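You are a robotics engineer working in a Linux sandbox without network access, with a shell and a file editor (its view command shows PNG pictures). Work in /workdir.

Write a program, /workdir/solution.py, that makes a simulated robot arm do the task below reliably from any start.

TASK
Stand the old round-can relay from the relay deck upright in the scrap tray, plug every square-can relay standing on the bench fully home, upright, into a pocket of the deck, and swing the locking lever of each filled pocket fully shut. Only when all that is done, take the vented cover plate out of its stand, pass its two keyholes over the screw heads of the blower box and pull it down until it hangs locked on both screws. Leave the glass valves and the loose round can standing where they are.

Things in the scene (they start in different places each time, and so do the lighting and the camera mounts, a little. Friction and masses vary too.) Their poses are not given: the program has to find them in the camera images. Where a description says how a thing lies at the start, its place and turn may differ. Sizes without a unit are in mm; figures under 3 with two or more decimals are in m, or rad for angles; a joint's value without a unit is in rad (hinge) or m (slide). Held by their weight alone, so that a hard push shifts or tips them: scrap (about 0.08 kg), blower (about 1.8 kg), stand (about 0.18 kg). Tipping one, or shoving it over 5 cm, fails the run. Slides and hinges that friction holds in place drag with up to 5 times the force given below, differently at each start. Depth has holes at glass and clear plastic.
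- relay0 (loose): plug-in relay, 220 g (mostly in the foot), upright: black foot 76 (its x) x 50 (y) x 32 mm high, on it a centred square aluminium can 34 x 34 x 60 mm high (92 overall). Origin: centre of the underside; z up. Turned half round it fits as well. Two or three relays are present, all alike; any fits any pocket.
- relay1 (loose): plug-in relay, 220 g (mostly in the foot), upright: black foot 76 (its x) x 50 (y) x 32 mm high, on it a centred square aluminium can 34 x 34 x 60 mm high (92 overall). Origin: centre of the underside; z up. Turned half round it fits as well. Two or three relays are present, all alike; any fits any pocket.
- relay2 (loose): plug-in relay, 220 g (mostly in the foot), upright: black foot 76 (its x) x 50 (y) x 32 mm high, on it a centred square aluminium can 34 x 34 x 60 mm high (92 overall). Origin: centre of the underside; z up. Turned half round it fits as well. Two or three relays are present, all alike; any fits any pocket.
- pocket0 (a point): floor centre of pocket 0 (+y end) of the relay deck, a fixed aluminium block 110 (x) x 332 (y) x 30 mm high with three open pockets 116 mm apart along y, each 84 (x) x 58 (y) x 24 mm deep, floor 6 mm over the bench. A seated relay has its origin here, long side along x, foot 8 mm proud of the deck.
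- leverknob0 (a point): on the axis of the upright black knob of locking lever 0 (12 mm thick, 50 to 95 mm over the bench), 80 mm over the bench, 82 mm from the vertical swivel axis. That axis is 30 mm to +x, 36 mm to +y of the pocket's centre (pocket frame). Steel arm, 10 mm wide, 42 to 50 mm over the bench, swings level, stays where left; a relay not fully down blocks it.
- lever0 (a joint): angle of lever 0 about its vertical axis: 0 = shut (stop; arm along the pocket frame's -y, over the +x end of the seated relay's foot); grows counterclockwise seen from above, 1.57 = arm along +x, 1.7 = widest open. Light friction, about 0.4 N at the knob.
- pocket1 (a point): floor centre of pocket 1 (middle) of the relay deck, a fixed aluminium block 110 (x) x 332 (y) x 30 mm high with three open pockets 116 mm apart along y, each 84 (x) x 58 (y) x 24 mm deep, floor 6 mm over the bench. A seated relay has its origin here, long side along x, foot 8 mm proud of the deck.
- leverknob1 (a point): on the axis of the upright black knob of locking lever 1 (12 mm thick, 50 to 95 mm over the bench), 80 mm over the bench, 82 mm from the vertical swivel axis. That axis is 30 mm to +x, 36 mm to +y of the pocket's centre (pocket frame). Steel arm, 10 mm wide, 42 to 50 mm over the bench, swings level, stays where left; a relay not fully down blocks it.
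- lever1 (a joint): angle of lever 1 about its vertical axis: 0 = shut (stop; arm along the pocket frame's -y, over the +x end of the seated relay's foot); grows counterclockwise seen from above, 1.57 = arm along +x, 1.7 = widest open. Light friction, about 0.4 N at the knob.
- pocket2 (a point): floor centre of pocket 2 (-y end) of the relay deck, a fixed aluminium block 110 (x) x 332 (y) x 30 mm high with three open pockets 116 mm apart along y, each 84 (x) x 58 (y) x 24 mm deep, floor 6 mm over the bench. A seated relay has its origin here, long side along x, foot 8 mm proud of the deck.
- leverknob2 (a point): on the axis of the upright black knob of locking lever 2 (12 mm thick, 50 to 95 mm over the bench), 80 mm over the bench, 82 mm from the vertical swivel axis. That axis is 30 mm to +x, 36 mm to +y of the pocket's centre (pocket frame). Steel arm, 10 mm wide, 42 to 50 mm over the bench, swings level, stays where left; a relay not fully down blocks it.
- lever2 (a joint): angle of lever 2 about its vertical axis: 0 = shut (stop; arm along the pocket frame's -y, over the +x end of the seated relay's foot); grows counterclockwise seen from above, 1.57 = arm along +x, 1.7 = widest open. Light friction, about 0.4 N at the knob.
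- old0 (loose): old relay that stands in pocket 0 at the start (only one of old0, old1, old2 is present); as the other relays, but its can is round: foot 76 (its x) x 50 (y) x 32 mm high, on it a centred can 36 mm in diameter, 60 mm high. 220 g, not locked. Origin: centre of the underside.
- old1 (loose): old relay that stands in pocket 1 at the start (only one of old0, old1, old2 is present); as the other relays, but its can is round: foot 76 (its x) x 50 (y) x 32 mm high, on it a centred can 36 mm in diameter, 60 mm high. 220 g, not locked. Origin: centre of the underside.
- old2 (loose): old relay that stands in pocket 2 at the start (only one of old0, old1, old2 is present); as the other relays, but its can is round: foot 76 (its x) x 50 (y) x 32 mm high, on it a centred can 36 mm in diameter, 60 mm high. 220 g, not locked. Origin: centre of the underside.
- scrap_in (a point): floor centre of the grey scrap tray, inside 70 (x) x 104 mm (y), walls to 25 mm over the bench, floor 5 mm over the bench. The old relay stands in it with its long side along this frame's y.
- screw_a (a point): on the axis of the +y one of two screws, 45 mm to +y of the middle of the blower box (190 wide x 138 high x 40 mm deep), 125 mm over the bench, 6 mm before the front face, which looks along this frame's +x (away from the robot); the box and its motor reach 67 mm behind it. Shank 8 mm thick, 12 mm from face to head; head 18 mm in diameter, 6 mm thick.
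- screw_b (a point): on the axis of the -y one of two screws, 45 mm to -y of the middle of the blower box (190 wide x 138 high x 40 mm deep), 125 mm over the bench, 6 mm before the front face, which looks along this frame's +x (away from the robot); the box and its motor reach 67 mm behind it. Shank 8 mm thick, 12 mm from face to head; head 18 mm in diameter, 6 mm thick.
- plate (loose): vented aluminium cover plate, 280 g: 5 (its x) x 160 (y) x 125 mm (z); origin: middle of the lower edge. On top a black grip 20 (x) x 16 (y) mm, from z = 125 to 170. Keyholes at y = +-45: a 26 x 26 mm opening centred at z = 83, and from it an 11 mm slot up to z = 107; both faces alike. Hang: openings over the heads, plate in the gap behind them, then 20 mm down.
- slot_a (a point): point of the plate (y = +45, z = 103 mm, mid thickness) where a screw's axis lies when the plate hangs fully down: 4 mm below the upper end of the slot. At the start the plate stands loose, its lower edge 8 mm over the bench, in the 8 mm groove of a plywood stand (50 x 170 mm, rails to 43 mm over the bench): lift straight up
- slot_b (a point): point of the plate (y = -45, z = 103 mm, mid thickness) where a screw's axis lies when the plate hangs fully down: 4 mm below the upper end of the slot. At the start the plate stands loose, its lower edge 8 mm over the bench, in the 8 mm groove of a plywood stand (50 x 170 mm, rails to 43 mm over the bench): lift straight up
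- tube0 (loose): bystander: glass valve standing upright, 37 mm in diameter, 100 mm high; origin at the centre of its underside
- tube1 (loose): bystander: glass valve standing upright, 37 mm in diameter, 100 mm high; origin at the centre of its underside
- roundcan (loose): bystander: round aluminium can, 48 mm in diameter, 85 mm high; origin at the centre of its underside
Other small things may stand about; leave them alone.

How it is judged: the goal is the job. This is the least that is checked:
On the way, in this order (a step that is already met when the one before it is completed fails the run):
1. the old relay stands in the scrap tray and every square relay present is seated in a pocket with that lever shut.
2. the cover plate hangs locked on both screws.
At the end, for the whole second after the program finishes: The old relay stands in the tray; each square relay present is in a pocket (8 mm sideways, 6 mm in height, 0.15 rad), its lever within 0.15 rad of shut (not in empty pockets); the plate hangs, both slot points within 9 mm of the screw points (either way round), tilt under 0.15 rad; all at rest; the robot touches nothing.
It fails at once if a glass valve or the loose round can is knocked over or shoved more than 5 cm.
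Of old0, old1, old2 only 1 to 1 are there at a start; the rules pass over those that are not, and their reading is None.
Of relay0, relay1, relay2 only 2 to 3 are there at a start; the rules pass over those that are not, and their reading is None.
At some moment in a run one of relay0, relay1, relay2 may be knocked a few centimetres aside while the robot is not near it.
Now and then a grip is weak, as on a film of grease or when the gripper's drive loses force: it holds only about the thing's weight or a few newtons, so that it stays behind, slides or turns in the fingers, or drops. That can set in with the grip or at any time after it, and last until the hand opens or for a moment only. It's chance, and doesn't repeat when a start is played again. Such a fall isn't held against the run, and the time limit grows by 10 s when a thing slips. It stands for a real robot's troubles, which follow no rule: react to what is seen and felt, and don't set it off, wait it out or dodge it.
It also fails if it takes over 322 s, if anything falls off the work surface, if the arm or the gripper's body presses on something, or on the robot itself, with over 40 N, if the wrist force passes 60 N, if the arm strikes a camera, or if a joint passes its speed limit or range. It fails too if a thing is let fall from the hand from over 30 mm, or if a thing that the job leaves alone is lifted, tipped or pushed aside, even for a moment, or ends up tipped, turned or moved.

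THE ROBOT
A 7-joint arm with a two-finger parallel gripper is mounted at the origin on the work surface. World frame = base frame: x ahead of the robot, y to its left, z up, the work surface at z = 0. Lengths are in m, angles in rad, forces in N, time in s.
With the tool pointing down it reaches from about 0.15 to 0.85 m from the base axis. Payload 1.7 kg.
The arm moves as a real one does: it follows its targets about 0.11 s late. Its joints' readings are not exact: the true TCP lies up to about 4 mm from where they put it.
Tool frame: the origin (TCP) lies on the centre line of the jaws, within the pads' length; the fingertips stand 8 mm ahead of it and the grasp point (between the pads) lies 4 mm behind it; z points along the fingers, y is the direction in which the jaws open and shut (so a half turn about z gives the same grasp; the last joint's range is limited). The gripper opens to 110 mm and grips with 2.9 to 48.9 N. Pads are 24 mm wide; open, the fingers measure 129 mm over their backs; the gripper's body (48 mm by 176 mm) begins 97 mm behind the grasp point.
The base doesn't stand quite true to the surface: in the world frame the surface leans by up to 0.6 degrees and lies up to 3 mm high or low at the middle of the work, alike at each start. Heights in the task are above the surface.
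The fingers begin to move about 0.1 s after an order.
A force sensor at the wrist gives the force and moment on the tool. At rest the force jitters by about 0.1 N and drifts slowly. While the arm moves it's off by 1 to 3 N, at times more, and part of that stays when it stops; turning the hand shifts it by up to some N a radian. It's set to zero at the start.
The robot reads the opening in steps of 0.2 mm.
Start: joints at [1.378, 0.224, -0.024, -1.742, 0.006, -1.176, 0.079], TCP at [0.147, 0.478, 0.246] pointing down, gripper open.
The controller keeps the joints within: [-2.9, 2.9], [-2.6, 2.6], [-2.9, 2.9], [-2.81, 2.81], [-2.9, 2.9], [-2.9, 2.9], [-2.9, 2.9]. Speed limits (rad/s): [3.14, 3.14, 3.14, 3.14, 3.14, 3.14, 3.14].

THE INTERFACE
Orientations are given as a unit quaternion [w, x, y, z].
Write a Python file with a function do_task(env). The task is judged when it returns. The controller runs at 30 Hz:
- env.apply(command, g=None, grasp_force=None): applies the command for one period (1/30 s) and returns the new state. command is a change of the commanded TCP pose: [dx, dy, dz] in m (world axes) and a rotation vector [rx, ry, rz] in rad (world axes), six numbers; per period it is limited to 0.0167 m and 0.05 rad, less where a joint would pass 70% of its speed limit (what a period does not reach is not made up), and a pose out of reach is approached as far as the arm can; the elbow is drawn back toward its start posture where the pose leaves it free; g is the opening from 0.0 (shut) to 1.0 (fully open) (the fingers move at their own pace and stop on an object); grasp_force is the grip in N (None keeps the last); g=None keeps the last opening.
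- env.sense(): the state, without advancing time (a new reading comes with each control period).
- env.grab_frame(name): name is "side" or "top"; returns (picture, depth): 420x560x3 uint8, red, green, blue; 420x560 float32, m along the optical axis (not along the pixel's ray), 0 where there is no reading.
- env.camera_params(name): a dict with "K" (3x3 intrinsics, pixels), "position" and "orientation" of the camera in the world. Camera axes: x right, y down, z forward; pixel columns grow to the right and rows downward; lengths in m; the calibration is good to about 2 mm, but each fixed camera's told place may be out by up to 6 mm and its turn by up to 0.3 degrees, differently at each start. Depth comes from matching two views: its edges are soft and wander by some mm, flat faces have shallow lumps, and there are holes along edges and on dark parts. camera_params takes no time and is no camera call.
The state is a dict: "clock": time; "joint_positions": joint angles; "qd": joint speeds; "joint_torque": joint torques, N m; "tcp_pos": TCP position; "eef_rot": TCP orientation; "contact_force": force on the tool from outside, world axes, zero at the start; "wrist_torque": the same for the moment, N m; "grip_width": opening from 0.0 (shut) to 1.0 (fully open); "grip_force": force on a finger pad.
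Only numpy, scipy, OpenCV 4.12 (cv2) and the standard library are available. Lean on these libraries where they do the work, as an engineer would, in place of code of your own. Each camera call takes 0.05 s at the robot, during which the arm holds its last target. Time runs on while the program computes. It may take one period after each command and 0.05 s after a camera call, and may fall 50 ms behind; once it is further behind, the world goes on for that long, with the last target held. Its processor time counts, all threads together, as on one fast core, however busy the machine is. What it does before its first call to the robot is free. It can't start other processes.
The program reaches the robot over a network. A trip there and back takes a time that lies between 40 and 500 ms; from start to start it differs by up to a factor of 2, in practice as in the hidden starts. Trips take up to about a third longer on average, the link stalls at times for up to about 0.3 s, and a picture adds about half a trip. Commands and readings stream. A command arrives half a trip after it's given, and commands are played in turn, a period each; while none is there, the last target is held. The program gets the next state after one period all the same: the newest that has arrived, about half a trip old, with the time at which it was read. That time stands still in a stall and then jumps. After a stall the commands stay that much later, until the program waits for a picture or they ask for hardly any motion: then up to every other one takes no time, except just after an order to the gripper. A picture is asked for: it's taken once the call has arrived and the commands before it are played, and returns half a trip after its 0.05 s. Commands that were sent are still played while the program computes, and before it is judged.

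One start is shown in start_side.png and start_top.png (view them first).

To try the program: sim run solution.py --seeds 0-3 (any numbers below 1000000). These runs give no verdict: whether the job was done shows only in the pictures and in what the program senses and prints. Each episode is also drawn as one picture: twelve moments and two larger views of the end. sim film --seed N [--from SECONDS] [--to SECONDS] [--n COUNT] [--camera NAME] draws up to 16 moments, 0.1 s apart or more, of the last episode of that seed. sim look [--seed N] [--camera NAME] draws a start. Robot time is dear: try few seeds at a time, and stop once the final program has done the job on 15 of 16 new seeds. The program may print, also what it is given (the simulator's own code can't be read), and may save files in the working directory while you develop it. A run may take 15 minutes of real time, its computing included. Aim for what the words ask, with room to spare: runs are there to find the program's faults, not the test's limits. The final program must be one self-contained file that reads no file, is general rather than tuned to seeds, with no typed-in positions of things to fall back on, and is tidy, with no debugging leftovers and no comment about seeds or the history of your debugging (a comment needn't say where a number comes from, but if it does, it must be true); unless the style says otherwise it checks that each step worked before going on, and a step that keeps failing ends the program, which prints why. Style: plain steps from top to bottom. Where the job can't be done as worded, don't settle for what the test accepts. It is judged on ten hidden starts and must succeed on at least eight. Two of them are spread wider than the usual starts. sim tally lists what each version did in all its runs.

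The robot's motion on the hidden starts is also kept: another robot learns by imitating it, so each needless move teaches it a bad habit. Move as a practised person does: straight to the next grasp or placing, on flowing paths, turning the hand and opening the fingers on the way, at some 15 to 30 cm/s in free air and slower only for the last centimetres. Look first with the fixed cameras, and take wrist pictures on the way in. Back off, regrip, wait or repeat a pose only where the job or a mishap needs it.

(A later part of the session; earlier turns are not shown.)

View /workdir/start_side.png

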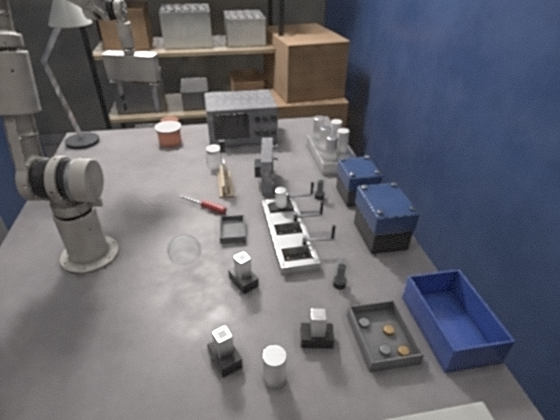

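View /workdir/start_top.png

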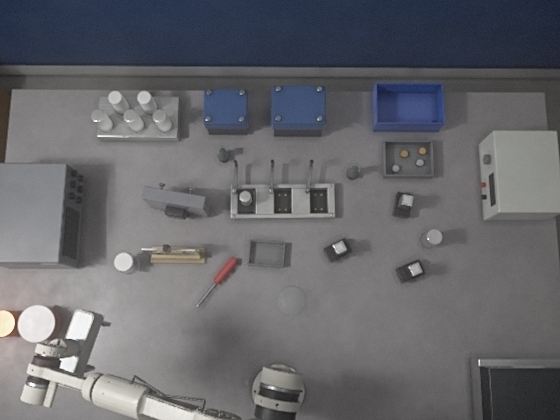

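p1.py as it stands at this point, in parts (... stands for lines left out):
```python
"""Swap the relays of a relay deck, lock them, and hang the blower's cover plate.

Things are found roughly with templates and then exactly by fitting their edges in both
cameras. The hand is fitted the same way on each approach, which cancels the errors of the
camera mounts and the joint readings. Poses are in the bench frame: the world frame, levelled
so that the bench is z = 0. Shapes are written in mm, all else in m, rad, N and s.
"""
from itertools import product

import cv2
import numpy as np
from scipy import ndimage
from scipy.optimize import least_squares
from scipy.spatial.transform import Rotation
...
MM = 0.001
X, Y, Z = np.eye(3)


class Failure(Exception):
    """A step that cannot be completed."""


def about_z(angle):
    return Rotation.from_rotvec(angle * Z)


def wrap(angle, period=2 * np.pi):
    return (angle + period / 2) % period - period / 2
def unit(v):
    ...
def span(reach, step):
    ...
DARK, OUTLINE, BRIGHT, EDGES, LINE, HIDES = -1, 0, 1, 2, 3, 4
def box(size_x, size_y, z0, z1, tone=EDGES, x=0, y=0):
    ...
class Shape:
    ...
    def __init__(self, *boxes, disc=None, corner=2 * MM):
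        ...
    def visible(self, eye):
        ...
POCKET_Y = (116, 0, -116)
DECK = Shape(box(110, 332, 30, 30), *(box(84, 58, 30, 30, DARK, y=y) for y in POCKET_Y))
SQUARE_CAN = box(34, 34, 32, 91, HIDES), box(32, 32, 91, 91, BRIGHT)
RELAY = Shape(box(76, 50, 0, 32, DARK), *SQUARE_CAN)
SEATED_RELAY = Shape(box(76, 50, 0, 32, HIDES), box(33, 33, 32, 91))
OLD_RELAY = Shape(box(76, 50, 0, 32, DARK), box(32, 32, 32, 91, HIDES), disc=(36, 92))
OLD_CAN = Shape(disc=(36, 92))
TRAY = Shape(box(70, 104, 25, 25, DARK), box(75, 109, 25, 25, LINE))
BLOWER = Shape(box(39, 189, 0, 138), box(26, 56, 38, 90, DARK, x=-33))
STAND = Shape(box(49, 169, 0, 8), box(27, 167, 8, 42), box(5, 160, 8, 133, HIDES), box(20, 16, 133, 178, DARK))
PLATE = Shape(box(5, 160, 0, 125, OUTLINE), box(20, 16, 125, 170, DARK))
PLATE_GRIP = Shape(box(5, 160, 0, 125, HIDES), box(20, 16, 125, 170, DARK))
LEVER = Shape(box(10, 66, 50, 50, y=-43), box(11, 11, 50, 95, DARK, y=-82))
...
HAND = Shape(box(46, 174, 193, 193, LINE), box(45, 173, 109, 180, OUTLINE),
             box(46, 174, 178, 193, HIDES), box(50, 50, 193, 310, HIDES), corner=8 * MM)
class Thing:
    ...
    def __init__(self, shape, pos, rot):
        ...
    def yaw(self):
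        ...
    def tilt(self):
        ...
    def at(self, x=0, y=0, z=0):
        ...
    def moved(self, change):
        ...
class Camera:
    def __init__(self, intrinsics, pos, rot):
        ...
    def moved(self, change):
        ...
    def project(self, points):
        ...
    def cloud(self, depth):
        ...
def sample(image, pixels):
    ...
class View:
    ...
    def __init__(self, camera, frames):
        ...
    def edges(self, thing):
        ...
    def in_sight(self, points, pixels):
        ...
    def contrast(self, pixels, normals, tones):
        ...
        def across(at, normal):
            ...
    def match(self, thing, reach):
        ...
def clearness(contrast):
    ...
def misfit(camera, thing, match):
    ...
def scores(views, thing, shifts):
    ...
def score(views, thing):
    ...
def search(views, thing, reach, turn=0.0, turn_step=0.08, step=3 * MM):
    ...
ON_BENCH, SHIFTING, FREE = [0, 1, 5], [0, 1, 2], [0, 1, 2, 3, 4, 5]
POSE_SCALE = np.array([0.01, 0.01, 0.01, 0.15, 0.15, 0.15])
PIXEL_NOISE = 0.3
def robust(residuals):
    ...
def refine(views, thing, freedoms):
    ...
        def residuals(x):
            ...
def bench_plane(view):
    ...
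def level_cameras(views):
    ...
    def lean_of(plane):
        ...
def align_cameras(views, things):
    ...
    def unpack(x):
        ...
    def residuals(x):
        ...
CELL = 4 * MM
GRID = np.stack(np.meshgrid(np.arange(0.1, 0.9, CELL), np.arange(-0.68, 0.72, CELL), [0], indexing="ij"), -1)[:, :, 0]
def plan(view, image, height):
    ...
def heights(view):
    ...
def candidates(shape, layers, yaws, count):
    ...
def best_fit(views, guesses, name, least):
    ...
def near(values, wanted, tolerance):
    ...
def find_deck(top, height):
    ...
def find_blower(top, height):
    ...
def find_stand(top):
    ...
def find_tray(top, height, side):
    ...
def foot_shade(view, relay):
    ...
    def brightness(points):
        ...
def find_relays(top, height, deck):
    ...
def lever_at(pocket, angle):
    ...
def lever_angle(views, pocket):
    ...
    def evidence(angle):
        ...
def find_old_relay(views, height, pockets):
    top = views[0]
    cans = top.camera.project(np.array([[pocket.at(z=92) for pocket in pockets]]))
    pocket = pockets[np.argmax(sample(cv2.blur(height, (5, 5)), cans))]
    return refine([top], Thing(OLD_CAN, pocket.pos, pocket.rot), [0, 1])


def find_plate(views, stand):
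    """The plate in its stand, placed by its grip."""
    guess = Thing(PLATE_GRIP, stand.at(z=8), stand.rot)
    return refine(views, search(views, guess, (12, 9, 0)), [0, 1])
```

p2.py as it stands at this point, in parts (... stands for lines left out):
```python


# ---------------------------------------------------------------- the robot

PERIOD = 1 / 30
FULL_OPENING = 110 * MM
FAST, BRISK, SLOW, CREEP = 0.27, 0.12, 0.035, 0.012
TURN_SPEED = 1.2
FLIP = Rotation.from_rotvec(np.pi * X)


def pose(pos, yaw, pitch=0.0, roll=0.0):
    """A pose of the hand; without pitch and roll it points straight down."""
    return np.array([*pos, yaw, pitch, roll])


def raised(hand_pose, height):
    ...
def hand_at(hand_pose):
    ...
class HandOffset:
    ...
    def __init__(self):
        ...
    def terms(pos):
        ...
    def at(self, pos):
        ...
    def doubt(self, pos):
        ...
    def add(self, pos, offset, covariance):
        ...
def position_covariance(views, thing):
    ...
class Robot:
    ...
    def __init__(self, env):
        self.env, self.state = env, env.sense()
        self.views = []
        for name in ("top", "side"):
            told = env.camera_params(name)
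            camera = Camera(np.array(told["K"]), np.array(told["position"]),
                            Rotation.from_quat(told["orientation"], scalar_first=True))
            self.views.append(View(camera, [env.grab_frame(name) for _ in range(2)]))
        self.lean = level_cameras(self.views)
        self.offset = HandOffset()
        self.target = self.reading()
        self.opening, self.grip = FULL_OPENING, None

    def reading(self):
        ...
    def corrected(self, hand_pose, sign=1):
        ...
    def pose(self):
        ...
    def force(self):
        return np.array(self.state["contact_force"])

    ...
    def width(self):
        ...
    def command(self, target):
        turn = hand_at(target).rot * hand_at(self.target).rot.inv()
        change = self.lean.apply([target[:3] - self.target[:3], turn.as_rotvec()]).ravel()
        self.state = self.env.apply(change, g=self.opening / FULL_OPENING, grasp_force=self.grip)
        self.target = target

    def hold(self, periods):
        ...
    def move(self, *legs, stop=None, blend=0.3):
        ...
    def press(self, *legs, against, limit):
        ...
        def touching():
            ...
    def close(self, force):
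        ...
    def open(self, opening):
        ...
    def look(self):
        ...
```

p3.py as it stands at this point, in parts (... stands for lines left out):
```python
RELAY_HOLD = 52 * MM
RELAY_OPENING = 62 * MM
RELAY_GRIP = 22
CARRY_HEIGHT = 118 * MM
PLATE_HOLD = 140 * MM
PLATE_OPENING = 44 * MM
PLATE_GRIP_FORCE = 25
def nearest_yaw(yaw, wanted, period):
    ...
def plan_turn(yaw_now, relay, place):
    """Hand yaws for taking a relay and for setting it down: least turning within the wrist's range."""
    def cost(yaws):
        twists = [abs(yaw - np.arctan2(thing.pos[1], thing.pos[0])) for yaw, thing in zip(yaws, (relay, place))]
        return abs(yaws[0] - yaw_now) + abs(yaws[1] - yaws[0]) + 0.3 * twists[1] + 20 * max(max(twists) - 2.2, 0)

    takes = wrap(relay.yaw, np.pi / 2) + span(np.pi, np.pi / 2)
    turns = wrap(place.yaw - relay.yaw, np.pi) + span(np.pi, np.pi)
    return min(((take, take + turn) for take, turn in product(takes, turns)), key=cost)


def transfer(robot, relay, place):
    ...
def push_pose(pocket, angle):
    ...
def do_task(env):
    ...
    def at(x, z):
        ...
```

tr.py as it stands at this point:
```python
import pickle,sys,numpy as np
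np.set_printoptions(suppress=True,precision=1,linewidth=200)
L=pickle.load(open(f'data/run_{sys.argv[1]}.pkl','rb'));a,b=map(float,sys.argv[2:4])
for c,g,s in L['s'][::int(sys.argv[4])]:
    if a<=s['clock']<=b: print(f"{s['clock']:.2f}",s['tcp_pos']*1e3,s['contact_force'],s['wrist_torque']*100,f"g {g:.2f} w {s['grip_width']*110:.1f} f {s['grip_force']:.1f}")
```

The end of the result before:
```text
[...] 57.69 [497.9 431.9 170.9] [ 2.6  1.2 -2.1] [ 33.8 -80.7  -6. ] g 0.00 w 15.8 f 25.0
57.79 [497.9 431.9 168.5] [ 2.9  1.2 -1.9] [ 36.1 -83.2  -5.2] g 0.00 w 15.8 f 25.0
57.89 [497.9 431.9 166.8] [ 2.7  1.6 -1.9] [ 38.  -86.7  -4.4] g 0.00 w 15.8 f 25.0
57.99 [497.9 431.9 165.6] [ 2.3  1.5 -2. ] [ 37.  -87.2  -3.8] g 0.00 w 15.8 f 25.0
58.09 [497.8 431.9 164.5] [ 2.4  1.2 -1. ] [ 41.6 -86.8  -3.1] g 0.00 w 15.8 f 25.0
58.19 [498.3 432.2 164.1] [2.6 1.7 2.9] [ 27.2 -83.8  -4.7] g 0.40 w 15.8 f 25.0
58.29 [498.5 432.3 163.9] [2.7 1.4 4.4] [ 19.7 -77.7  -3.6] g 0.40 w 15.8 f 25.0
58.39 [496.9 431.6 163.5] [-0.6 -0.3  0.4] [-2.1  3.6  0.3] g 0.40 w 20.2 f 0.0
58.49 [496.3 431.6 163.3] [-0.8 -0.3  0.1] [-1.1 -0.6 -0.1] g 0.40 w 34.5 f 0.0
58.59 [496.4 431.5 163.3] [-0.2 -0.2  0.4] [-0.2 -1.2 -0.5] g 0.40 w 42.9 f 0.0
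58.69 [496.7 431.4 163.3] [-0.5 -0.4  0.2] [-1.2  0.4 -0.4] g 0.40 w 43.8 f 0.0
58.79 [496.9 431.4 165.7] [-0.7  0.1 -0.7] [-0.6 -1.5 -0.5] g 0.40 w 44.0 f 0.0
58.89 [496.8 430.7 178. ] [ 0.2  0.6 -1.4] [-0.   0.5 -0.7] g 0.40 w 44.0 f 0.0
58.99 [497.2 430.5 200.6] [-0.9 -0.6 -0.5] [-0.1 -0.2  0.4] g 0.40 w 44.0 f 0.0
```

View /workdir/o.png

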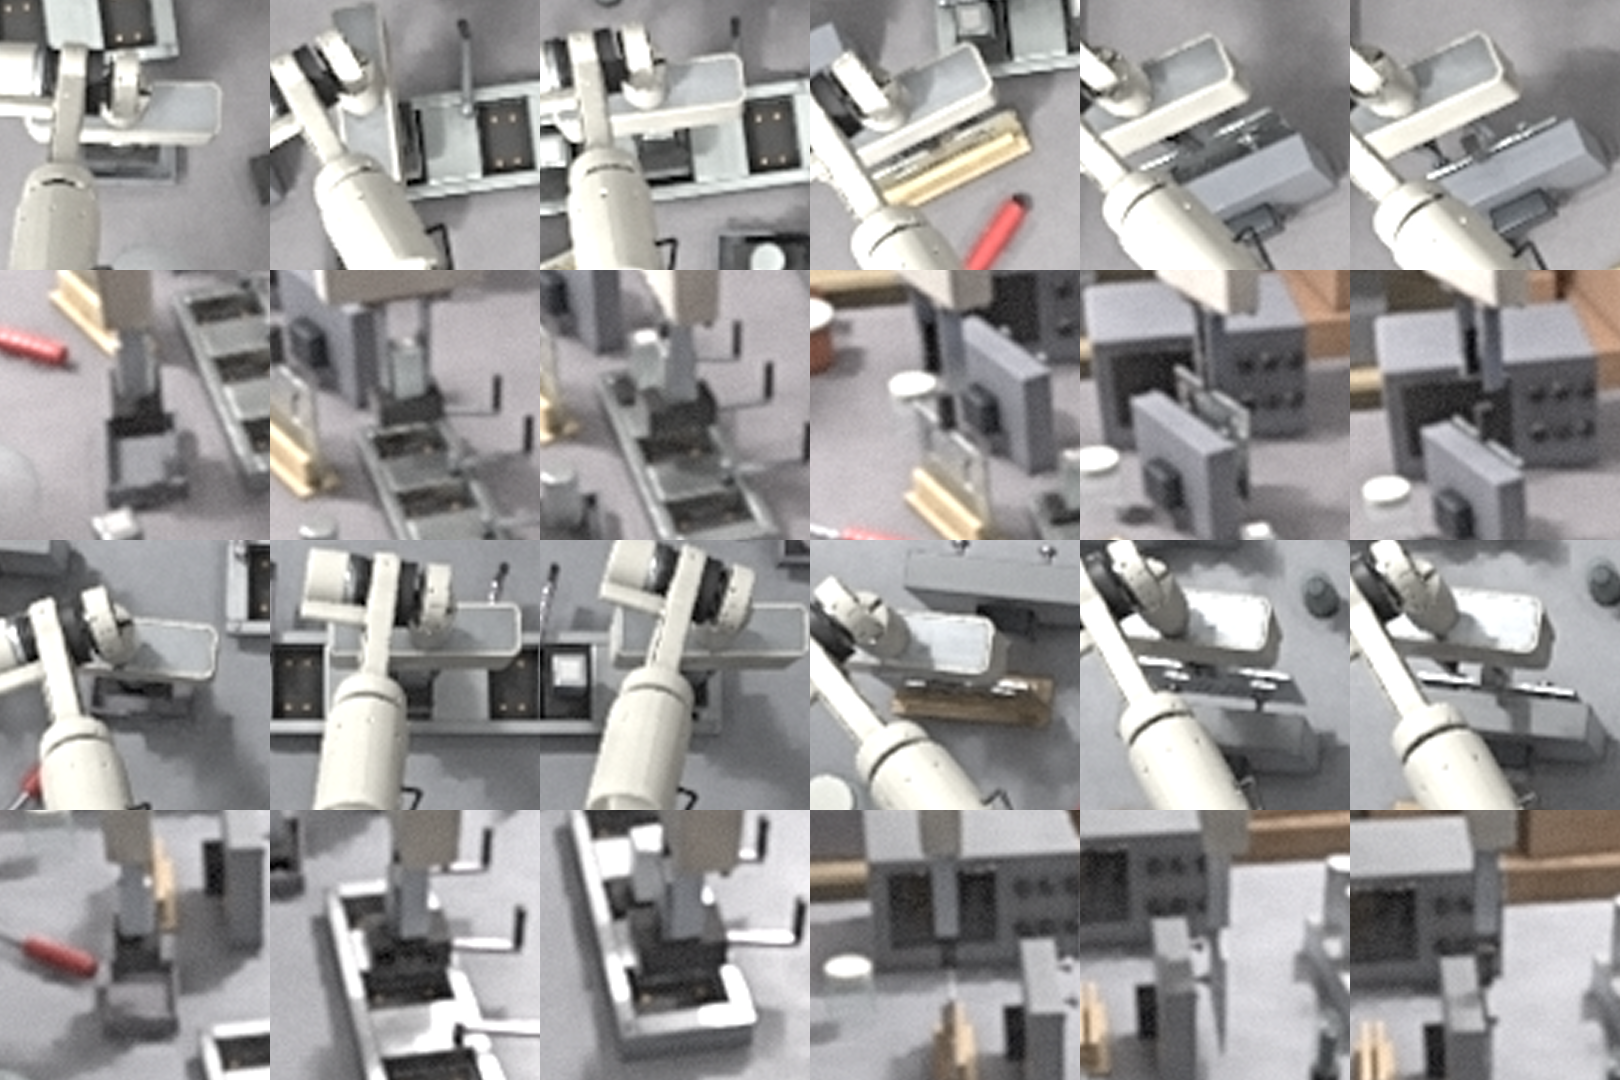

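```bash
cd /workdir; export OMP_NUM_THREADS=1; cat > t7.py <<'E'
from p1 import *
import pickle,dbg
np.set_printoptions(suppress=True,precision=1,linewidth=150)
out=pickle.load(open('data/fits.pkl','rb'));ims=[]
A=Shape(box(0,160,124,124,LINE),box(20,16,125,170,HIDES))
B=Shape(box(5,160,125,125,BRIGHT),box(20,16,125,170,DARK),box(5,160,35,125,OUTLINE),box(28,168,-8,35,HIDES))
for views,T,_,pl in out:
    st=T[2];r=[]
    for sh,v in((A,views[:1]),(B,views),(B,views[:1]),(PLATE_GRIP,views[:1])):
        t=refine(v,search(v,Thing(sh,st.at(z=8),st.rot),(4,4,0),step=.001),ON_BENCH);r+=[st.rot.inv().apply(t.pos-st.pos)[:2]*1e3,round(float(t.yaw-st.yaw)*80,1)]
    print(*r)
    ims+=[dbg.crop(v,[st,Thing(A,st.at(z=8),st.rot)],39,5) for v in views]
dbg.sheet(ims[:12],4)
E
python3 t7.py
```

View /workdir/o.png

```text
[0. 3.] -0.6 [-0.1  3.3] 0.4 [-0.6  3. ] -0.8 [2.8 3.4] 11.6
[ 0.1 -4. ] -0.4 [ 0.7 -4.1] -0.5 [ 1.  -4.4] 0.0 [ 2.1 -3.2] 8.3
[ 4.1 -0. ] 4.3 [ 0.7 -5.4] -0.2 [ 0.5 -5.3] -0.9 [ 0.1 -5.9] -9.8
[ 1.7 -2. ] 0.5 [2.1 1.8] 1.2 [2.3 1.3] 1.2 [-0.5  0.9] 8.3
[0.8 2. ] -0.1 [0.4 0.5] -0.6 [1.2 0.4] 0.2 [1.7 0.9] 1.7
[-0.8  4. ] -0.7 [-1.  4.] 2.3 [-0.6  3.7] 0.7 [-4.1  3.5] 10.3
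[1. 4.] -0.4 [0.6 0.9] -1.2 [1.8 0.3] 0.0 [-5.8  2.6] -6.6
[1.9 1. ] -0.2 [2.1 1.9] 0.3 [2.4 1.7] 0.5 [-0.6  0.8] -8.1
[0.5 4. ] -0.7 [1.5 2.9] -0.1 [1.7 2.3] -0.6 [1.9 3.4] 2.4
[-0.5 -1. ] -1.1 [ 0. -3.] -0.8 [-0.5 -2.9] -2.0 [ 3.  -3.4] -19.6
[0.1 4. ] -0.0 [-0.3  5.8] -1.0 [-0.3  6.1] -1.1 [-4.1  5.3] 7.6
[-0.3 -4. ] -0.4 [-0.1 -2.8] 0.3 [ 0.1 -3. ] 0.1 [ 0.8 -2.7] 5.4
```

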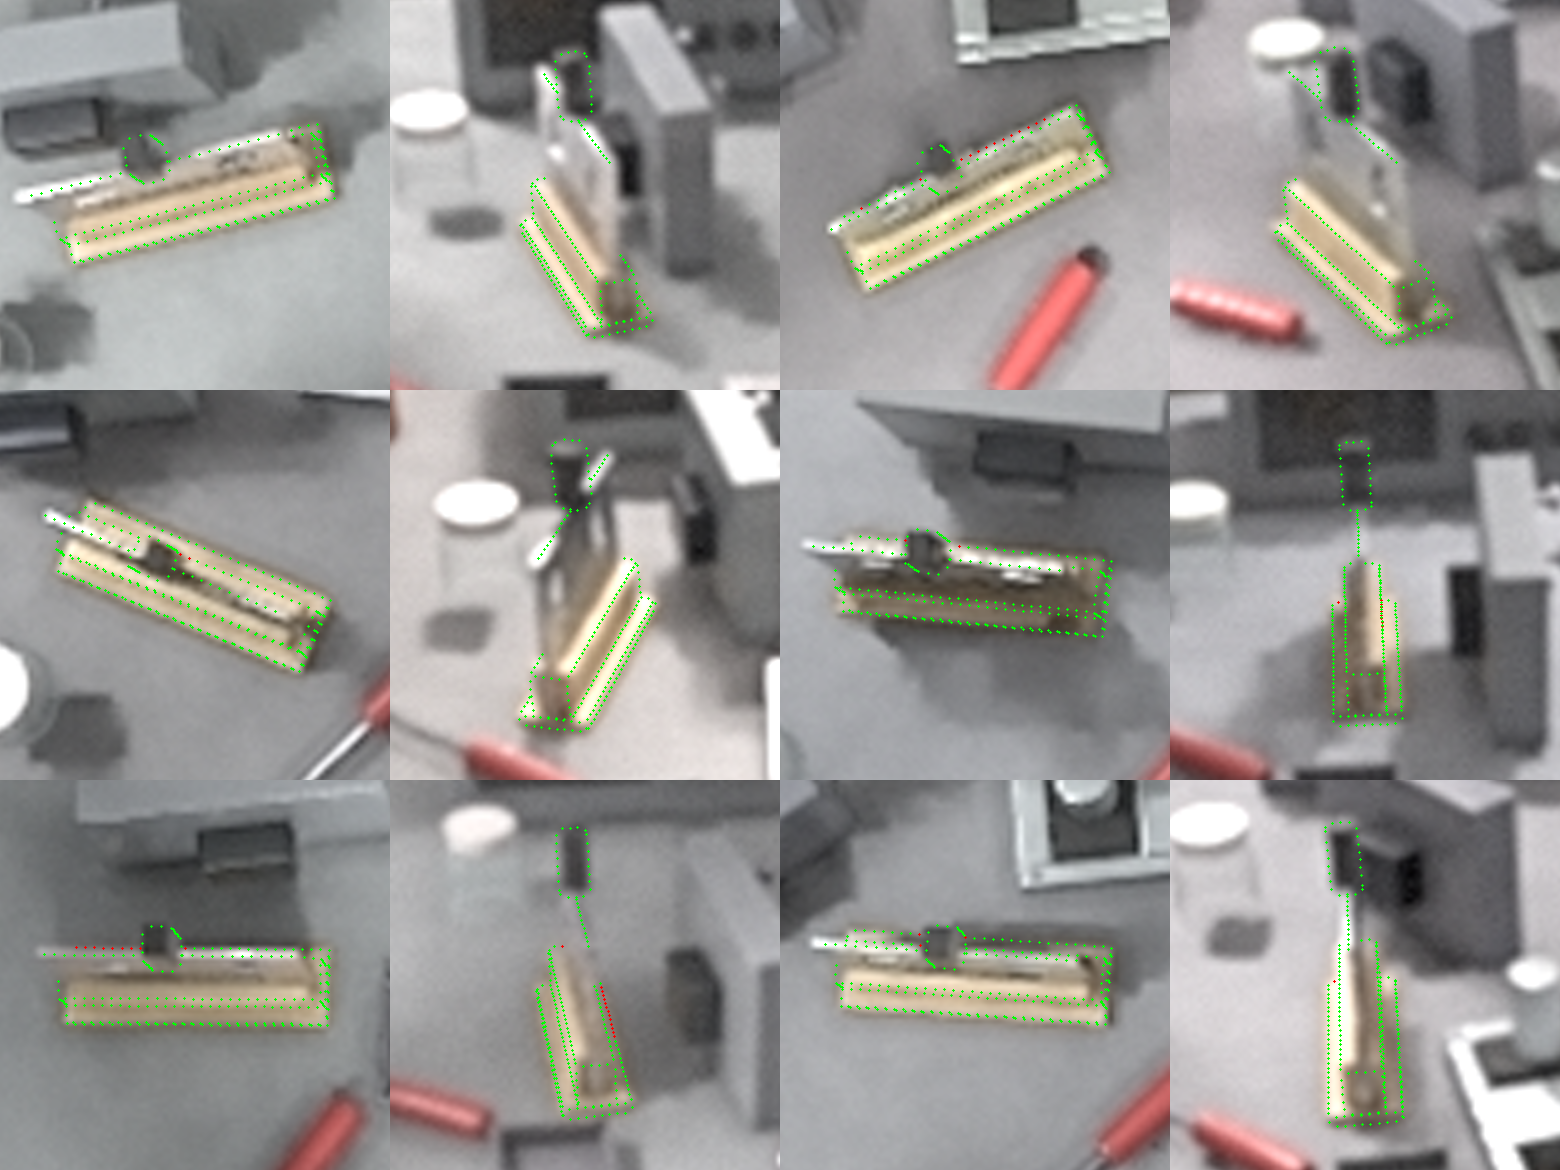

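```bash
cd /workdir; export OMP_NUM_THREADS=1; cat > ed.py <<'E'
class F:
    def __init__(s,n): s.n=n;s.s=open(n).read()
    def sub(s,a,b,new):
        i=s.s.index(a);j=s.s.index(b,i) if b else len(s.s);s.s=s.s[:i]+new+s.s[j:];s.save()
    def rep(s,a,b):
        assert a in s.s,a
        s.s=s.s.replace(a,b);s.save()
    def save(s): open(s.n,'w').write(s.s)
E
python3 - <<'E'
from ed import F
f=F('p1.py')
f.sub('PLATE = ','LEVER =','''PLATE = Shape(box(5, 160, 125, 125, BRIGHT), box(20, 16, 125, 170, DARK), box(5, 160, 35, 125, OUTLINE),
              box(28, 168, 0, 35, HIDES))
PLATE_TOP = Shape(box(5, 160, 125, 125, BRIGHT), box(20, 16, 125, 170, DARK))
''')
f.sub('def find_plate',None,'''def find_plate(views, stand, leans=(0,)):
    """The plate in its stand, at the best fitting of the given leans."""
    guesses = [Thing(PLATE, stand.at(z=8), stand.rot * Rotation.from_rotvec(lean * Y)) for lean in leans]
    fits = [search(views, guess, (2, 16, 0), step=2 * MM) for guess in guesses]
    return refine(views, max(fits, key=lambda fit: score(views, fit)), [0, 1])
''')
f.rep('''def about_z''','''class Mishap(Exception):
    """A try at a step that went wrong and may be repeated."""


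def about_z''')
f.rep('''    return refine([top], Thing(OLD_CAN, pocket.pos, pocket.rot), [0, 1])
''','''    return Thing(OLD_RELAY, refine([top], Thing(OLD_CAN, pocket.pos, pocket.rot), [0, 1]).pos, pocket.rot)
''')
f=F('p2.py')
f.rep("self.opening, self.grip = FULL_OPENING, None\n","""self.opening, self.grip, self.held_width = FULL_OPENING, None, None
        self.forces, self.stale_periods = deque(maxlen=12), 0
""")
f.rep('''        return np.array(self.state["contact_force"])
''','''        """The force near the fingertips; its level part comes from the wrist moment, which is steadier."""
        moment = self.state["wrist_torque"]
        return np.array([-moment[1] / SENSOR_HEIGHT, moment[0] / SENSOR_HEIGHT, self.state["contact_force"][2]])
''')
f.rep("TURN_SPEED = 1.2\n","TURN_SPEED = 1.2\nSENSOR_HEIGHT = 0.22\n")
f.sub('        self.state = self.env.apply','    def hold','''        clock = self.state["clock"]
        self.state = self.env.apply(change, g=self.opening / FULL_OPENING, grasp_force=self.grip)
        self.target = target
        self.stale_periods = self.stale_periods + 1 if self.state["clock"] == clock else 0
        self.forces.append(self.force)
        if self.held_width and self.width < 0.6 * self.held_width:
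            self.held_width = None
            raise Mishap("it slipped out of the fingers")

''')
f.sub('    def move','    def look','''    def path(self, legs):
        """A target for each period along legs of (pose, speed), with the corners rounded."""
        corners = np.array([self.target] + [self.corrected(goal, -1) for goal, _ in legs])
        steps = np.diff(corners, axis=0)
        durations = np.maximum(np.linalg.norm(steps[:, :3], axis=1) / [speed for _, speed in legs],
                               np.linalg.norm(steps[:, 3:], axis=1) / TURN_SPEED)
        arrivals = np.r_[0, np.cumsum(durations + 1e-6)]
        times = PERIOD * np.arange(1 - BLEND_PERIODS, np.ceil(arrivals[-1] / PERIOD) + BLEND_PERIODS + 1)
        path = np.column_stack([np.interp(times, arrivals, values) for values in corners.T])
        window = np.sqrt(np.hanning(2 * BLEND_PERIODS + 3)[1:-1])
        return ndimage.convolve1d(path, window / window.sum(), axis=0, mode="nearest")

    def move(self, *legs):
        for target in self.path(legs):
            self.command(target)

    def feel(self, *legs, last, against, limit):
        """Move, and on the last stretch stop if the force along `against` rises by `limit`.

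        Returns the hand's pose at the contact, or None if there was none.
        """
        path = self.path(legs)
        first = np.flatnonzero(np.linalg.norm((path - path[-1])[:, :3], axis=1) > last).max(initial=-1) + 1
        for target in path[:first]:
            self.command(target)
        free = np.median(self.forces, 0)
        for target in [*path[first:], *[path[-1]] * 4]:
            self.command(target)
            while self.stale_periods > 2:
                self.hold(1)
            if (self.force - free) @ against > limit:
                contact = self.pose
                self.command(self.reading())
                return contact
        return None

    def close(self, width, force):
        """Close the fingers on a thing of known width."""
        self.opening, self.grip = 0.0, force
        for _ in range(36):
            self.hold(1)
            if self.state["grip_force"] > 0.8 * force and abs(self.width - width) < 2.5 * MM:
                self.held_width = width
                return
        raise Mishap(f"the fingers closed to {self.width / MM:.0f} mm with {self.state['grip_force']:.0f} N")

    def open(self, opening):
        self.opening, self.held_width = opening, None
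        for _ in range(36):
            self.hold(1)
            if self.width > opening - 14 * MM:
                return
        raise Failure("the fingers do not open")

''')
f.rep("TURN_SPEED = 1.2\n","TURN_SPEED = 1.2\nBLEND_PERIODS = 5\n")
F('p1.py').rep("from itertools","from collections import deque\nfrom itertools")
E
cat > p3.py <<'E'


# ---------------------------------------------------------------- the job

TRIES = 4
RELAY_HOLD, RELAY_OPENING, RELAY_GRIP = 50 * MM, 60 * MM, 20
PLATE_HOLD, PLATE_OPENING, PLATE_GRIP = 139 * MM, 44 * MM, 25
# Heights of the TCP at which the empty hand clears the relays, and at which it clears the plate.
OVER_RELAYS, OVER_PLATE = 0.135, 0.215
# Heights of the underside of a carried relay and of the carried plate.
RELAY_CARRY, PLATE_CARRY = 0.118, 0.168


class Scene:
    """Everything the job needs, as found in the first pictures."""

    def __init__(self, views):
        top, side = views
        height = heights(top)
        deck = find_deck(top, height)
        things = [deck, find_blower(top, height), find_stand(top), *find_relays(top, height, deck)]
        align_cameras(views, things)
        self.deck, self.blower, self.stand, *self.relays = (
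            refine(views, search(views, thing, (9, 9, 0)), ON_BENCH) for thing in things)
        if len(self.relays) not in (2, 3):
            raise Failure(f"found {len(self.relays)} square relays on the bench")
        tray = find_tray(top, height, side)
        self.scrap = Thing(OLD_CAN, tray.at(z=5), tray.rot * about_z(np.pi / 2))
        pockets = [Thing(SEATED_RELAY, self.deck.at(0, y, 6), self.deck.rot) for y in POCKET_Y]
        self.old_relay = find_old_relay(views, height, pockets)
        self.plate = find_plate(views, self.stand)
        middle = np.mean([relay.pos for relay in self.relays], 0)
        nearest = sorted(pockets, key=lambda pocket: apart(pocket.pos, middle))[:len(self.relays)]
        self.pockets = [pocket for pocket in pockets if pocket in nearest]
        self.lever_angles = [lever_angle(views, pocket) for pocket in self.pockets]

    def passes_tall_things(self, start, end, radius):
        """Whether the straight way comes within a radius of the plate or the blower."""
        way = np.linspace(start[:3], end[:3], 40)
        return any(np.all(np.abs(thing.rot.inv().apply(way - thing.pos)[:, :2]) < np.add(half, radius), 1).any()
                   for thing, half in ((self.plate, (0.005, 0.08)), (self.blower, (0.035, 0.095))))


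def apart(a, b):
    return np.linalg.norm(a[:2] - b[:2])


def at_height(hand_pose, height):
    return raised(hand_pose, height - hand_pose[2])


def arch(start, end, height):
    """Legs that rise over the start, if it is lower, and cross to over the end."""
    return [(at_height(start, max(height, start[2])), FAST), (at_height(end, height), FAST)]


def approach(robot, scene, hover):
    """Bring the empty hand to a pose just over a thing."""
    start = robot.pose
    height = OVER_PLATE if scene.passes_tall_things(start, hover, 0.05) else OVER_RELAYS
    robot.move(*arch(start, hover, max(height, hover[2])), (hover, FAST))


def plan_turn(yaw_now, relay, place):
    """Hand yaws for taking a relay and for setting it down: least turning within the wrist's range."""
    def cost(yaws):
        twists = [abs(yaw - np.arctan2(thing.pos[1], thing.pos[0])) for yaw, thing in zip(yaws, (relay, place))]
        return abs(yaws[0] - yaw_now) + abs(yaws[1] - yaws[0]) + 0.3 * twists[1] + 20 * max(max(twists) - 2.2, 0)

    takes = wrap(relay.yaw, np.pi / 2) + span(np.pi, np.pi / 2)
    turns = wrap(place.yaw - relay.yaw, np.pi) + span(np.pi, np.pi)
    return min(((take, take + turn) for take, turn in product(takes, turns)), key=cost)


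def follow_relay(views, scene, relay):
    """Update the pose of a square relay on the bench, which may have been knocked aside."""
    seen = refine(views, relay, ON_BENCH)
    print('    follow', round(score(views, relay), 2), round(score(views, seen), 2), (seen.pos - relay.pos) / MM, round(seen.yaw - relay.yaw, 3))#DBG
    if score(views, seen) < 0.48 or apart(seen.pos, relay.pos) > 4 * MM:
        others = [other for other in scene.relays if other is not relay]
        guesses = [Thing(RELAY, relay.pos + [x, y, 0], relay.rot) for x, y in product(span(0.05, 0.05), repeat=2)]
        fits = [search(views, guess, (24, 24, 0), 1.5, 0.15, 4 * MM) for guess in guesses]
        fits = [refine(views, fit, ON_BENCH) for fit in fits if all(apart(fit.pos, o.pos) > 0.04 for o in others)]
        seen = max(fits + [seen], key=lambda fit: score(views, fit))
        print('    KNOCKED', sorted(round(float(score(views, f)), 2) for f in fits), (seen.pos - relay.pos) / MM, seen.yaw - relay.yaw)#DBG
        if score(views, seen) < 0.42:
            raise Mishap("it is no longer where it stood")
    relay.pos, relay.rot = seen.pos, seen.rot


def take_relay(robot, scene, relay, place):
    """Grip a relay by its can. Returns the hand pose that sets it down at the place."""
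    robot.opening = RELAY_OPENING
    for _ in range(TRIES):
        yaw, _ = plan_turn(robot.pose[3], relay, place)
        hover = pose(relay.at(z=117), yaw)
        approach(robot, scene, hover)
        views = robot.look()
        if relay in scene.relays and relay.pos[2] < 3 * MM:
            follow_relay(views, scene, relay)
        if apart(relay.at(z=117), hover) < 0.08:
            break
    yaw, end_yaw = plan_turn(robot.pose[3], relay, place)
    grasp = pose(relay.pos + RELAY_HOLD * Z, yaw)
    if robot.feel((raised(grasp, 0.06), BRISK), (grasp, BRISK), last=0.06, against=Z, limit=7) is not None:
        raise Mishap("the fingers met something on the way down")
    robot.close(35 * MM, RELAY_GRIP)
    return pose(place.pos + RELAY_HOLD * Z, end_yaw)


def set_down_relay(robot, scene, goal):
    """Carry the held relay over, lower it until it meets the floor, and let go."""
    start = robot.pose
    carry = 0.2 if scene.passes_tall_things(start, goal, 0.05) else RELAY_CARRY
    contact = robot.feel((raised(start, 0.035), BRISK), *arch(start, goal, carry + RELAY_HOLD),
                         (raised(goal, 0.07), FAST), (raised(goal, 0.033), BRISK), (raised(goal, 0.003), SLOW),
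                         (raised(goal, -0.005), CREEP), last=0.05, against=Z, limit=4.5)
    print('    contact', None if contact is None else (contact - goal)[:3] / MM, robot.state['clock'])#DBG
    robot.open(RELAY_OPENING)
    if contact is None or contact[2] - goal[2] > 15 * MM:
        raise Mishap("it was not felt to reach the floor")


def step_back(robot, opening):
    """After a mishap: let go, clear the cameras' view and look."""
    robot.open(opening)
    start = robot.pose
    away = np.arctan2(start[1], start[0])
    away -= 0.7 * np.sign(away)
    clear = pose([0.3 * np.cos(away), 0.3 * np.sin(away), OVER_PLATE + 0.03], np.clip(start[3], away - 2, away + 2))
    robot.move(*arch(start, clear, clear[2]))
    return robot.look()


def stands_at(views, place, slack):
    """Whether a relay's can shows upright at a place, to within a slack sideways."""
    seen = refine(views, search(views, place, (slack, slack, 0)), SHIFTING)
    print('    stands', round(score(views, seen), 2), (seen.pos - place.pos) / MM)#DBG
    return (score(views, seen) > 0.4 and apart(seen.pos, place.pos) < (slack + 3) * MM
            and abs(seen.pos[2] - place.pos[2]) < 6 * MM)


def move_relay(robot, scene, relay, place, name):
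    for _ in range(TRIES):
        try:
            set_down_relay(robot, scene, take_relay(robot, scene, relay, place))
            break
        except Mishap as mishap:
            print(f"{name}: {mishap}")
            print('    MISHAP', robot.state['clock'], robot.pose)#DBG
        views = step_back(robot, RELAY_OPENING)
        if stands_at(views, place, 12 if place is scene.scrap else 5):
            break
        seen = refine(views, search(views, relay, (21, 21, 0), 0.5, 0.1), ON_BENCH)
        print('    again', score(views, seen), seen.pos - relay.pos)#DBG
        if score(views, seen) < 0.4:
            raise Failure(f"{name} is lost")
        relay.pos, relay.rot = seen.pos, seen.rot
    else:
        raise Failure(f"{name} could not be put in its place")
    relay.pos, relay.rot = place.pos, place.rot


def push_pose(pocket, angle):
    """The nearly shut fingers, edge on, touching the back of a lever's knob."""
    facing = pocket.yaw + 0.35 + 0.55 * angle
    return pose(lever_at(pocket, angle).at(0, -82, 72) + about_z(facing).apply(18 * MM * X), facing)


def shut_lever(robot, pocket, angle):
    """Sweep the knob along its arc until the stop is felt."""
    here, behind, shut = robot.pose, push_pose(pocket, angle + 0.25), push_pose(pocket, 0)
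    if here[2] < 0.09 and np.all(pocket.rot.inv().apply(here[:3] - pocket.pos)[:2] * [1, -1] > [0.035, -0.1]):
        way_in = []
    else:
        way_in = arch(here, behind, OVER_RELAYS)
    sweep = [(push_pose(pocket, a), BRISK) for a in np.linspace(angle, 0.16, 10)]
    contact = robot.feel(*way_in, (behind, FAST), *sweep, (push_pose(pocket, 0.03), SLOW),
                         (push_pose(pocket, -0.09), CREEP), last=0.03, against=pocket.rot.apply(X), limit=3)
    print('    lever', round(angle, 2), None if contact is None else (contact - shut)[:3] / MM, robot.state['clock'])#DBG


def plate_pose(blower, gap, height):
    """The hand holding the plate `gap` mm before the blower's face, its lower edge `height` mm up."""
    return pose(blower.at(20 + gap, 0, height) + PLATE_HOLD * Z, blower.yaw)


def take_plate(robot, plate):
    grasp = pose(plate.at(z=PLATE_HOLD / MM), *plate.rot.as_euler("ZYX"))
    if robot.feel((raised(grasp, 0.048), BRISK), (grasp, BRISK), last=0.05, against=Z, limit=7) is not None:
        raise Mishap("the fingers met something on the way down")
    robot.close(16 * MM, PLATE_GRIP)


def hang_plate(robot, blower):
    start, front = robot.pose, plate_pose(blower, 36, 42)
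    robot.move((raised(start, 0.04), BRISK), *arch(start, front, PLATE_CARRY + PLATE_HOLD),
               (plate_pose(blower, 29, 42), 0.2))
    robot.look()
    outward = blower.rot.apply(X)
    contact = robot.feel((plate_pose(blower, 25, 42), SLOW), (plate_pose(blower, 5, 42), 0.022), last=0.03, against=outward, limit=1.2)
    gap = 5 if contact is None else (contact[:3] - blower.at(20)) @ outward / MM + 3
    print('    in', gap, robot.state['clock'])#DBG
    if gap > 15:
        raise Failure("blocked")
    contact = robot.feel((plate_pose(blower, gap, 40), SLOW), (plate_pose(blower, gap, 25), 0.022), (plate_pose(blower, gap, 16), CREEP),
                         last=0.03, against=Z, limit=5)
    print('    down', None if contact is None else (contact - plate_pose(blower, gap, 22))[:3] / MM, robot.forces[-4], robot.state['clock'])#DBG
    robot.open(PLATE_OPENING)
    robot.move((raised(robot.pose, 0.06), 0.2))
    views = robot.look()
    hung = Thing(PLATE_TOP, blower.at(26, 0, 22), blower.rot)
    seen = refine(views, search(views, hung, (6, 3, 0)), SHIFTING)
    print('    hung', round(score(views, seen), 2), blower.rot.inv().apply(seen.pos - hung.pos) / MM, (refine(views, blower, ON_BENCH).pos - blower.pos) / MM)#DBG


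def do_task(env):
    try:
        robot = Robot(env)
        scene = Scene(robot.views)
        move_relay(robot, scene, scene.old_relay, scene.scrap, "the old relay")
        waiting = list(scene.relays)
        for pocket in scene.pockets:
            relay = min(waiting, key=lambda relay: apart(relay.pos, pocket.pos))
            waiting.remove(relay)
            move_relay(robot, scene, relay, pocket, "a square relay")
        robot.move((at_height(robot.pose, OVER_RELAYS), FAST))
        robot.opening = 4 * MM
        for pocket, angle in zip(scene.pockets, scene.lever_angles):
            shut_lever(robot, pocket, angle)
        robot.move((at_height(push_pose(pocket, 0.1), OVER_RELAYS), FAST))
        robot.opening = PLATE_OPENING
        approach(robot, scene, pose(scene.plate.at(z=192), scene.plate.yaw))
        views = robot.look()
        print([stands_at(views, p, 5) for p in scene.pockets], stands_at(views, scene.scrap, 12), [float(lever_angle(views, p)) for p in scene.pockets])
        take_plate(robot, scene.plate)
        hang_plate(robot, scene.blower)
    except (Failure, Mishap) as failure:
        print(f"Stopped: {failure}")
        step_back(robot, 0.05)#DBG
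E
cat > go.sh <<'E'
#!/bin/bash
for s in "$@"; do ( (cat p1.py p2.py p3.py rec.py $EXTRA; echo "TAG=$s") > dev_$s.py; sim run dev_$s.py --seeds $s > data/out_$s.txt 2>&1; rm dev_$s.py ); grep -v 'cand\|  fit\|peaks \[\|  look\|^1 run\|printed:' data/out_$s.txt; python3 weak.py $s; done
E
cat > weak.py <<'E'
import pickle,sys
L=pickle.load(open(f'data/run_{sys.argv[1]}.pkl','rb'))['s']
w=[(round(s['clock'],2),round(s['grip_force'],1)) for (c,g,s),(_,_,p) in zip(L[1:],L) if g==0 and s['grip_width']>.1 and abs(s['grip_width']-p['grip_width'])<.004 and 0<s['grip_force']<15]
if w: print('    WEAK',len(w),w[:6],w[-1])
E
./go.sh 0 2 4 5 6 7
```

```text
seed 0: ran (48.07 s, 1.14 s of it while the program computed)
  peaks (forces smoothed over 0.04 s; joint_speed as a share of its limit): {'wrist_N': 30.9, 'joint_speed': 0.48}
        contact [ 0.014  0.137 -0.034] 10.5583
        follow 0.66 0.67 [-0.246  1.532  0.   ] -0.003
        contact [ 0.189  0.06  -0.535] 18.425
        follow 0.56 0.57 [-0.02  -1.112  0.   ] 0.027
        contact [ 0.105 -0.035  0.184] 26.175
        lever 1.44 [-0.588  0.145  0.419] 30.8083
        lever 1.24 [-0.751  0.312  0.393] 33.6417
        stands 0.77 [0.479 0.659 1.281]
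        stands 0.76 [1.937 0.12  0.726]
        stands 0.89 [-1.583  2.029 -0.885]
    [np.True_, np.True_] True [0.04, 0.04]
        in 5 43.4083
        down [ 0.258  0.111 -0.259] [-0.356 -0.714  0.834] 45.0417
        hung 0.73 [ 1.109  0.057 -2.718] [ 0.071 -0.416  0.   ]
seed 0 drawn, picture: /workdir/pics/film_17_0.png
seed 2: ran (48.05 s, 1.27 s of it while the program computed)
  peaks (forces smoothed over 0.04 s; joint_speed as a share of its limit): {'wrist_N': 17.94, 'joint_speed': 0.4}
        contact [0.167 0.109 1.329] 10.1083
        follow 0.71 0.72 [-0.082 -0.569  0.   ] -0.016
        contact [ 0.061  0.271 41.874] 17.05
    a square relay: it was not felt to reach the floor
        MISHAP 17.3583 [ 0.565  0.084  0.098  1.477 -0.001  0.   ]
        stands 0.67 [ 2.074 -1.467  2.513]
        follow 0.64 0.64 [-0.084  0.16   0.   ] -0.017
        contact [ 0.23  -0.079 -0.501] 27.3833
        lever 1.12 [-2.299  0.357  0.529] 31.3167
        lever 1.4 [-2.413  0.1    0.575] 34.3833
        stands 0.65 [-4.139 -1.081  2.457]
        stands 0.72 [ 3.296 -0.475  3.206]
        stands 0.85 [2.621 0.337 1.168]
    [np.True_, np.True_] True [0.0, 0.0]
        in 5 43.7333
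        down [ 0.521  0.128 -0.691] [-0.833 -0.664  2.35 ] 45.2667
        hung 0.73 [ 0.291 -0.648 -2.343] [-0.169 -0.196  0.   ]
seed 2 drawn, picture: /workdir/pics/film_18_2.png
seed 4: ran (58.39 s, 1.31 s of it while the program computed)
  peaks (forces smoothed over 0.04 s; joint_speed as a share of its limit): {'wrist_N': 18.15, 'joint_speed': 0.47}
        contact [0.135 0.103 0.631] 10.6833
        follow 0.59 0.6 [-0.785  0.577  0.   ] 0.031
        contact [0.161 0.047 0.023] 18.1583
        follow 0.61 0.61 [-0.836  0.333  0.   ] -0.048
        contact [-0.098  0.044  0.164] 26.0667
        follow 0.51 0.5 [-0.451  1.173  0.   ] 0.003
        contact [-0.092  0.053  0.084] 33.6083
        lever 1.52 [0.665 0.167 0.523] 38.3417
        lever 1.32 [ 0.174 -0.333  0.565] 41.175
        lever 1.44 [-0.256  0.317  0.511] 44.2083
        stands 0.7 [-0.485 -0.689  0.194]
        stands 0.75 [-0.175 -0.121  0.433]
        stands 0.68 [-1.281  1.186  0.662]
        stands 0.76 [-0.01   0.71  -2.543]
    [np.True_, np.True_, np.True_] True [0.04, 0.04, 0.04]
        in 5 54.0583
        down [ 0.315  0.086 -0.412] [-0.151 -0.286 -0.477] 55.5583
        hung 0.64 [-0.34   0.375  4.704] [-0.041 -0.3    0.   ]
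seed 4 drawn, picture: /workdir/pics/film_19_4.png
seed 5: ran (54.97 s, 1.18 s of it while the program computed)
  peaks (forces smoothed over 0.04 s; joint_speed as a share of its limit): {'wrist_N': 22.91, 'joint_speed': 0.5}
        contact [0.153 0.141 0.846] 10.1833
        follow 0.56 0.57 [0.062 0.885 0.   ] 0.007
        contact [ 0.236  0.107 -0.671] 17.5583
        follow 0.66 0.65 [1.086 0.018 0.   ] -0.043
    a square relay: it slipped out of the fingers
        MISHAP 22.6083 [ 0.597 -0.314  0.111 -1.366 -0.001 -0.001]
        stands 0.53 [-7.09  -6.824 -2.16 ]
        again 0.7708240637245917 [-0. -0.  0.]
        follow 0.69 0.69 [0.907 0.16  0.   ] -0.035
        contact [-0.165  0.061 -0.089] 34.175
        lever 1.2 [-1.021 -0.066  0.419] 38.3083
        lever 1.4 [-0.578 -0.168  0.506] 41.1667
        stands 0.73 [2.411 1.398 1.715]
        stands 0.71 [ 0.653 -0.098  1.352]
        stands 0.89 [1.623 0.235 0.86 ]
    [np.True_, np.True_] True [0.04, 0.04]
        in 5 50.525
        down [ 0.337 -0.086 -1.441] [ 0.506 -0.913 -2.519] 52.0833
        hung 0.5 [-0.    -1.052  5.763] [ 0.333 -1.347  0.   ]
seed 5 drawn, picture: /workdir/pics/film_20_5.png
seed 6: ran (77.43 s, 1.64 s of it while the program computed)
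  peaks (forces smoothed over 0.04 s; joint_speed as a share of its limit): {'wrist_N': 32.76, 'joint_speed': 0.51}
    the old relay: it slipped out of the fingers
        MISHAP 7.625 [ 0.545  0.019  0.123  1.54  -0.001  0.   ]
        stands 0.22 [-0.917 -7.685 -0.668]
        again 0.5943265256753896 [ 0.001 -0.     0.   ]
        contact [0.11  0.286 1.564] 18.5333
        follow 0.53 0.53 [-0.586  1.121  0.   ] 0.048
        contact [ 0.214  0.02  -0.416] 27.0083
        follow 0.14 0.18 [-5.187 -3.638  0.   ] 0.047
        KNOCKED [0.12, 0.12, 0.14, 0.2, 0.22, 0.23, 0.26, 0.36, 0.65] [14.433 60.703  0.   ] -0.00670494308216163
        contact [0.219 0.046 0.136] 35.8667
        follow 0.47 0.48 [-0.857  0.531  0.   ] 0.018
    a square relay: it slipped out of the fingers
        MISHAP 41.1833 [ 0.395 -0.342  0.118 -0.155  0.001  0.002]
        stands 0.29 [-2.649  2.712  4.927]
        again 0.6448705132957645 [0.    0.001 0.   ]
        follow 0.47 0.49 [-0.523  0.434  0.   ] 0.005
        contact [ 0.242 -0.025 -0.933] 52.1833
        lever 1.44 [-0.731 -0.038  0.428] 57.8833
        lever 1.32 [-0.87   0.105  0.453] 60.65
        lever 1.16 [-0.889 -0.027  0.417] 63.2167
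        stands 0.61 [-0.013 -0.635 -0.523]
        stands 0.69 [ 0.522  0.086 -0.184]
        stands 0.69 [ 0.385 -0.038  0.762]
        stands 0.64 [ 2.707  1.122 -1.971]
    [np.True_, np.True_, np.True_] True [0.04, 0.04, 0.04]
        in 5 72.95
        down [ 0.249  0.021 -0.819] [ 0.01  -0.1   -2.921] 74.4833
        hung 0.52 [-0.748  2.244  0.836] [-0.529 -0.437  0.   ]
seed 6 drawn, picture: /workdir/pics/film_21_6.png
    WEAK 16 [(40.58, 15.0), (40.61, 14.9), (40.65, 14.9), (40.68, 14.9), (40.72, 14.9), (40.75, 14.9)] (41.08, 14.9)
seed 7: ran (61.88 s, 1.23 s of it while the program computed)
  peaks (forces smoothed over 0.04 s; joint_speed as a share of its limit): {'wrist_N': 21.11, 'joint_speed': 0.59}
        contact [0.008 0.22  0.978] 10.7583
        follow 0.55 0.55 [-0.032  1.527  0.   ] 0.021
        contact [0.14  0.053 0.22 ] 18.925
        follow 0.53 0.52 [ 0.133 -0.403  0.   ] -0.023
        contact [0.176 0.058 1.01 ] 26.9417
        follow 0.56 0.56 [-0.383  0.909  0.   ] -0.015
        contact [ 0.262  0.673 41.596] 33.4417
    a square relay: it was not felt to reach the floor
        MISHAP 33.7333 [ 0.516 -0.222  0.098  0.103 -0.002  0.001]
        stands 0.68 [-3.068  0.552 -2.573]
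        lever 1.36 [-1.954 -0.094  0.526] 40.925
        lever 1.52 [-2.116 -0.162  0.545] 44.4333
        lever 1.16 [-2.173 -0.462  0.462] 47.3
        stands 0.73 [-1.883  1.702  2.634]
        stands 0.78 [-1.206  1.628  1.245]
        stands 0.7 [-4.041 -3.725  1.602]
        stands 0.74 [-2.67   2.823 -1.552]
    [np.True_, np.True_, np.True_] True [0.0, 0.0, 0.0]
        in 5 57.5833
        down [ 0.207  0.094 -0.932] [-0.04  -0.078 -2.554] 59.0833
        hung 0.58 [-1.555  3.661 -1.378] [0.132 0.501 0.   ]
seed 7 drawn, picture: /workdir/pics/film_22_7.png
```

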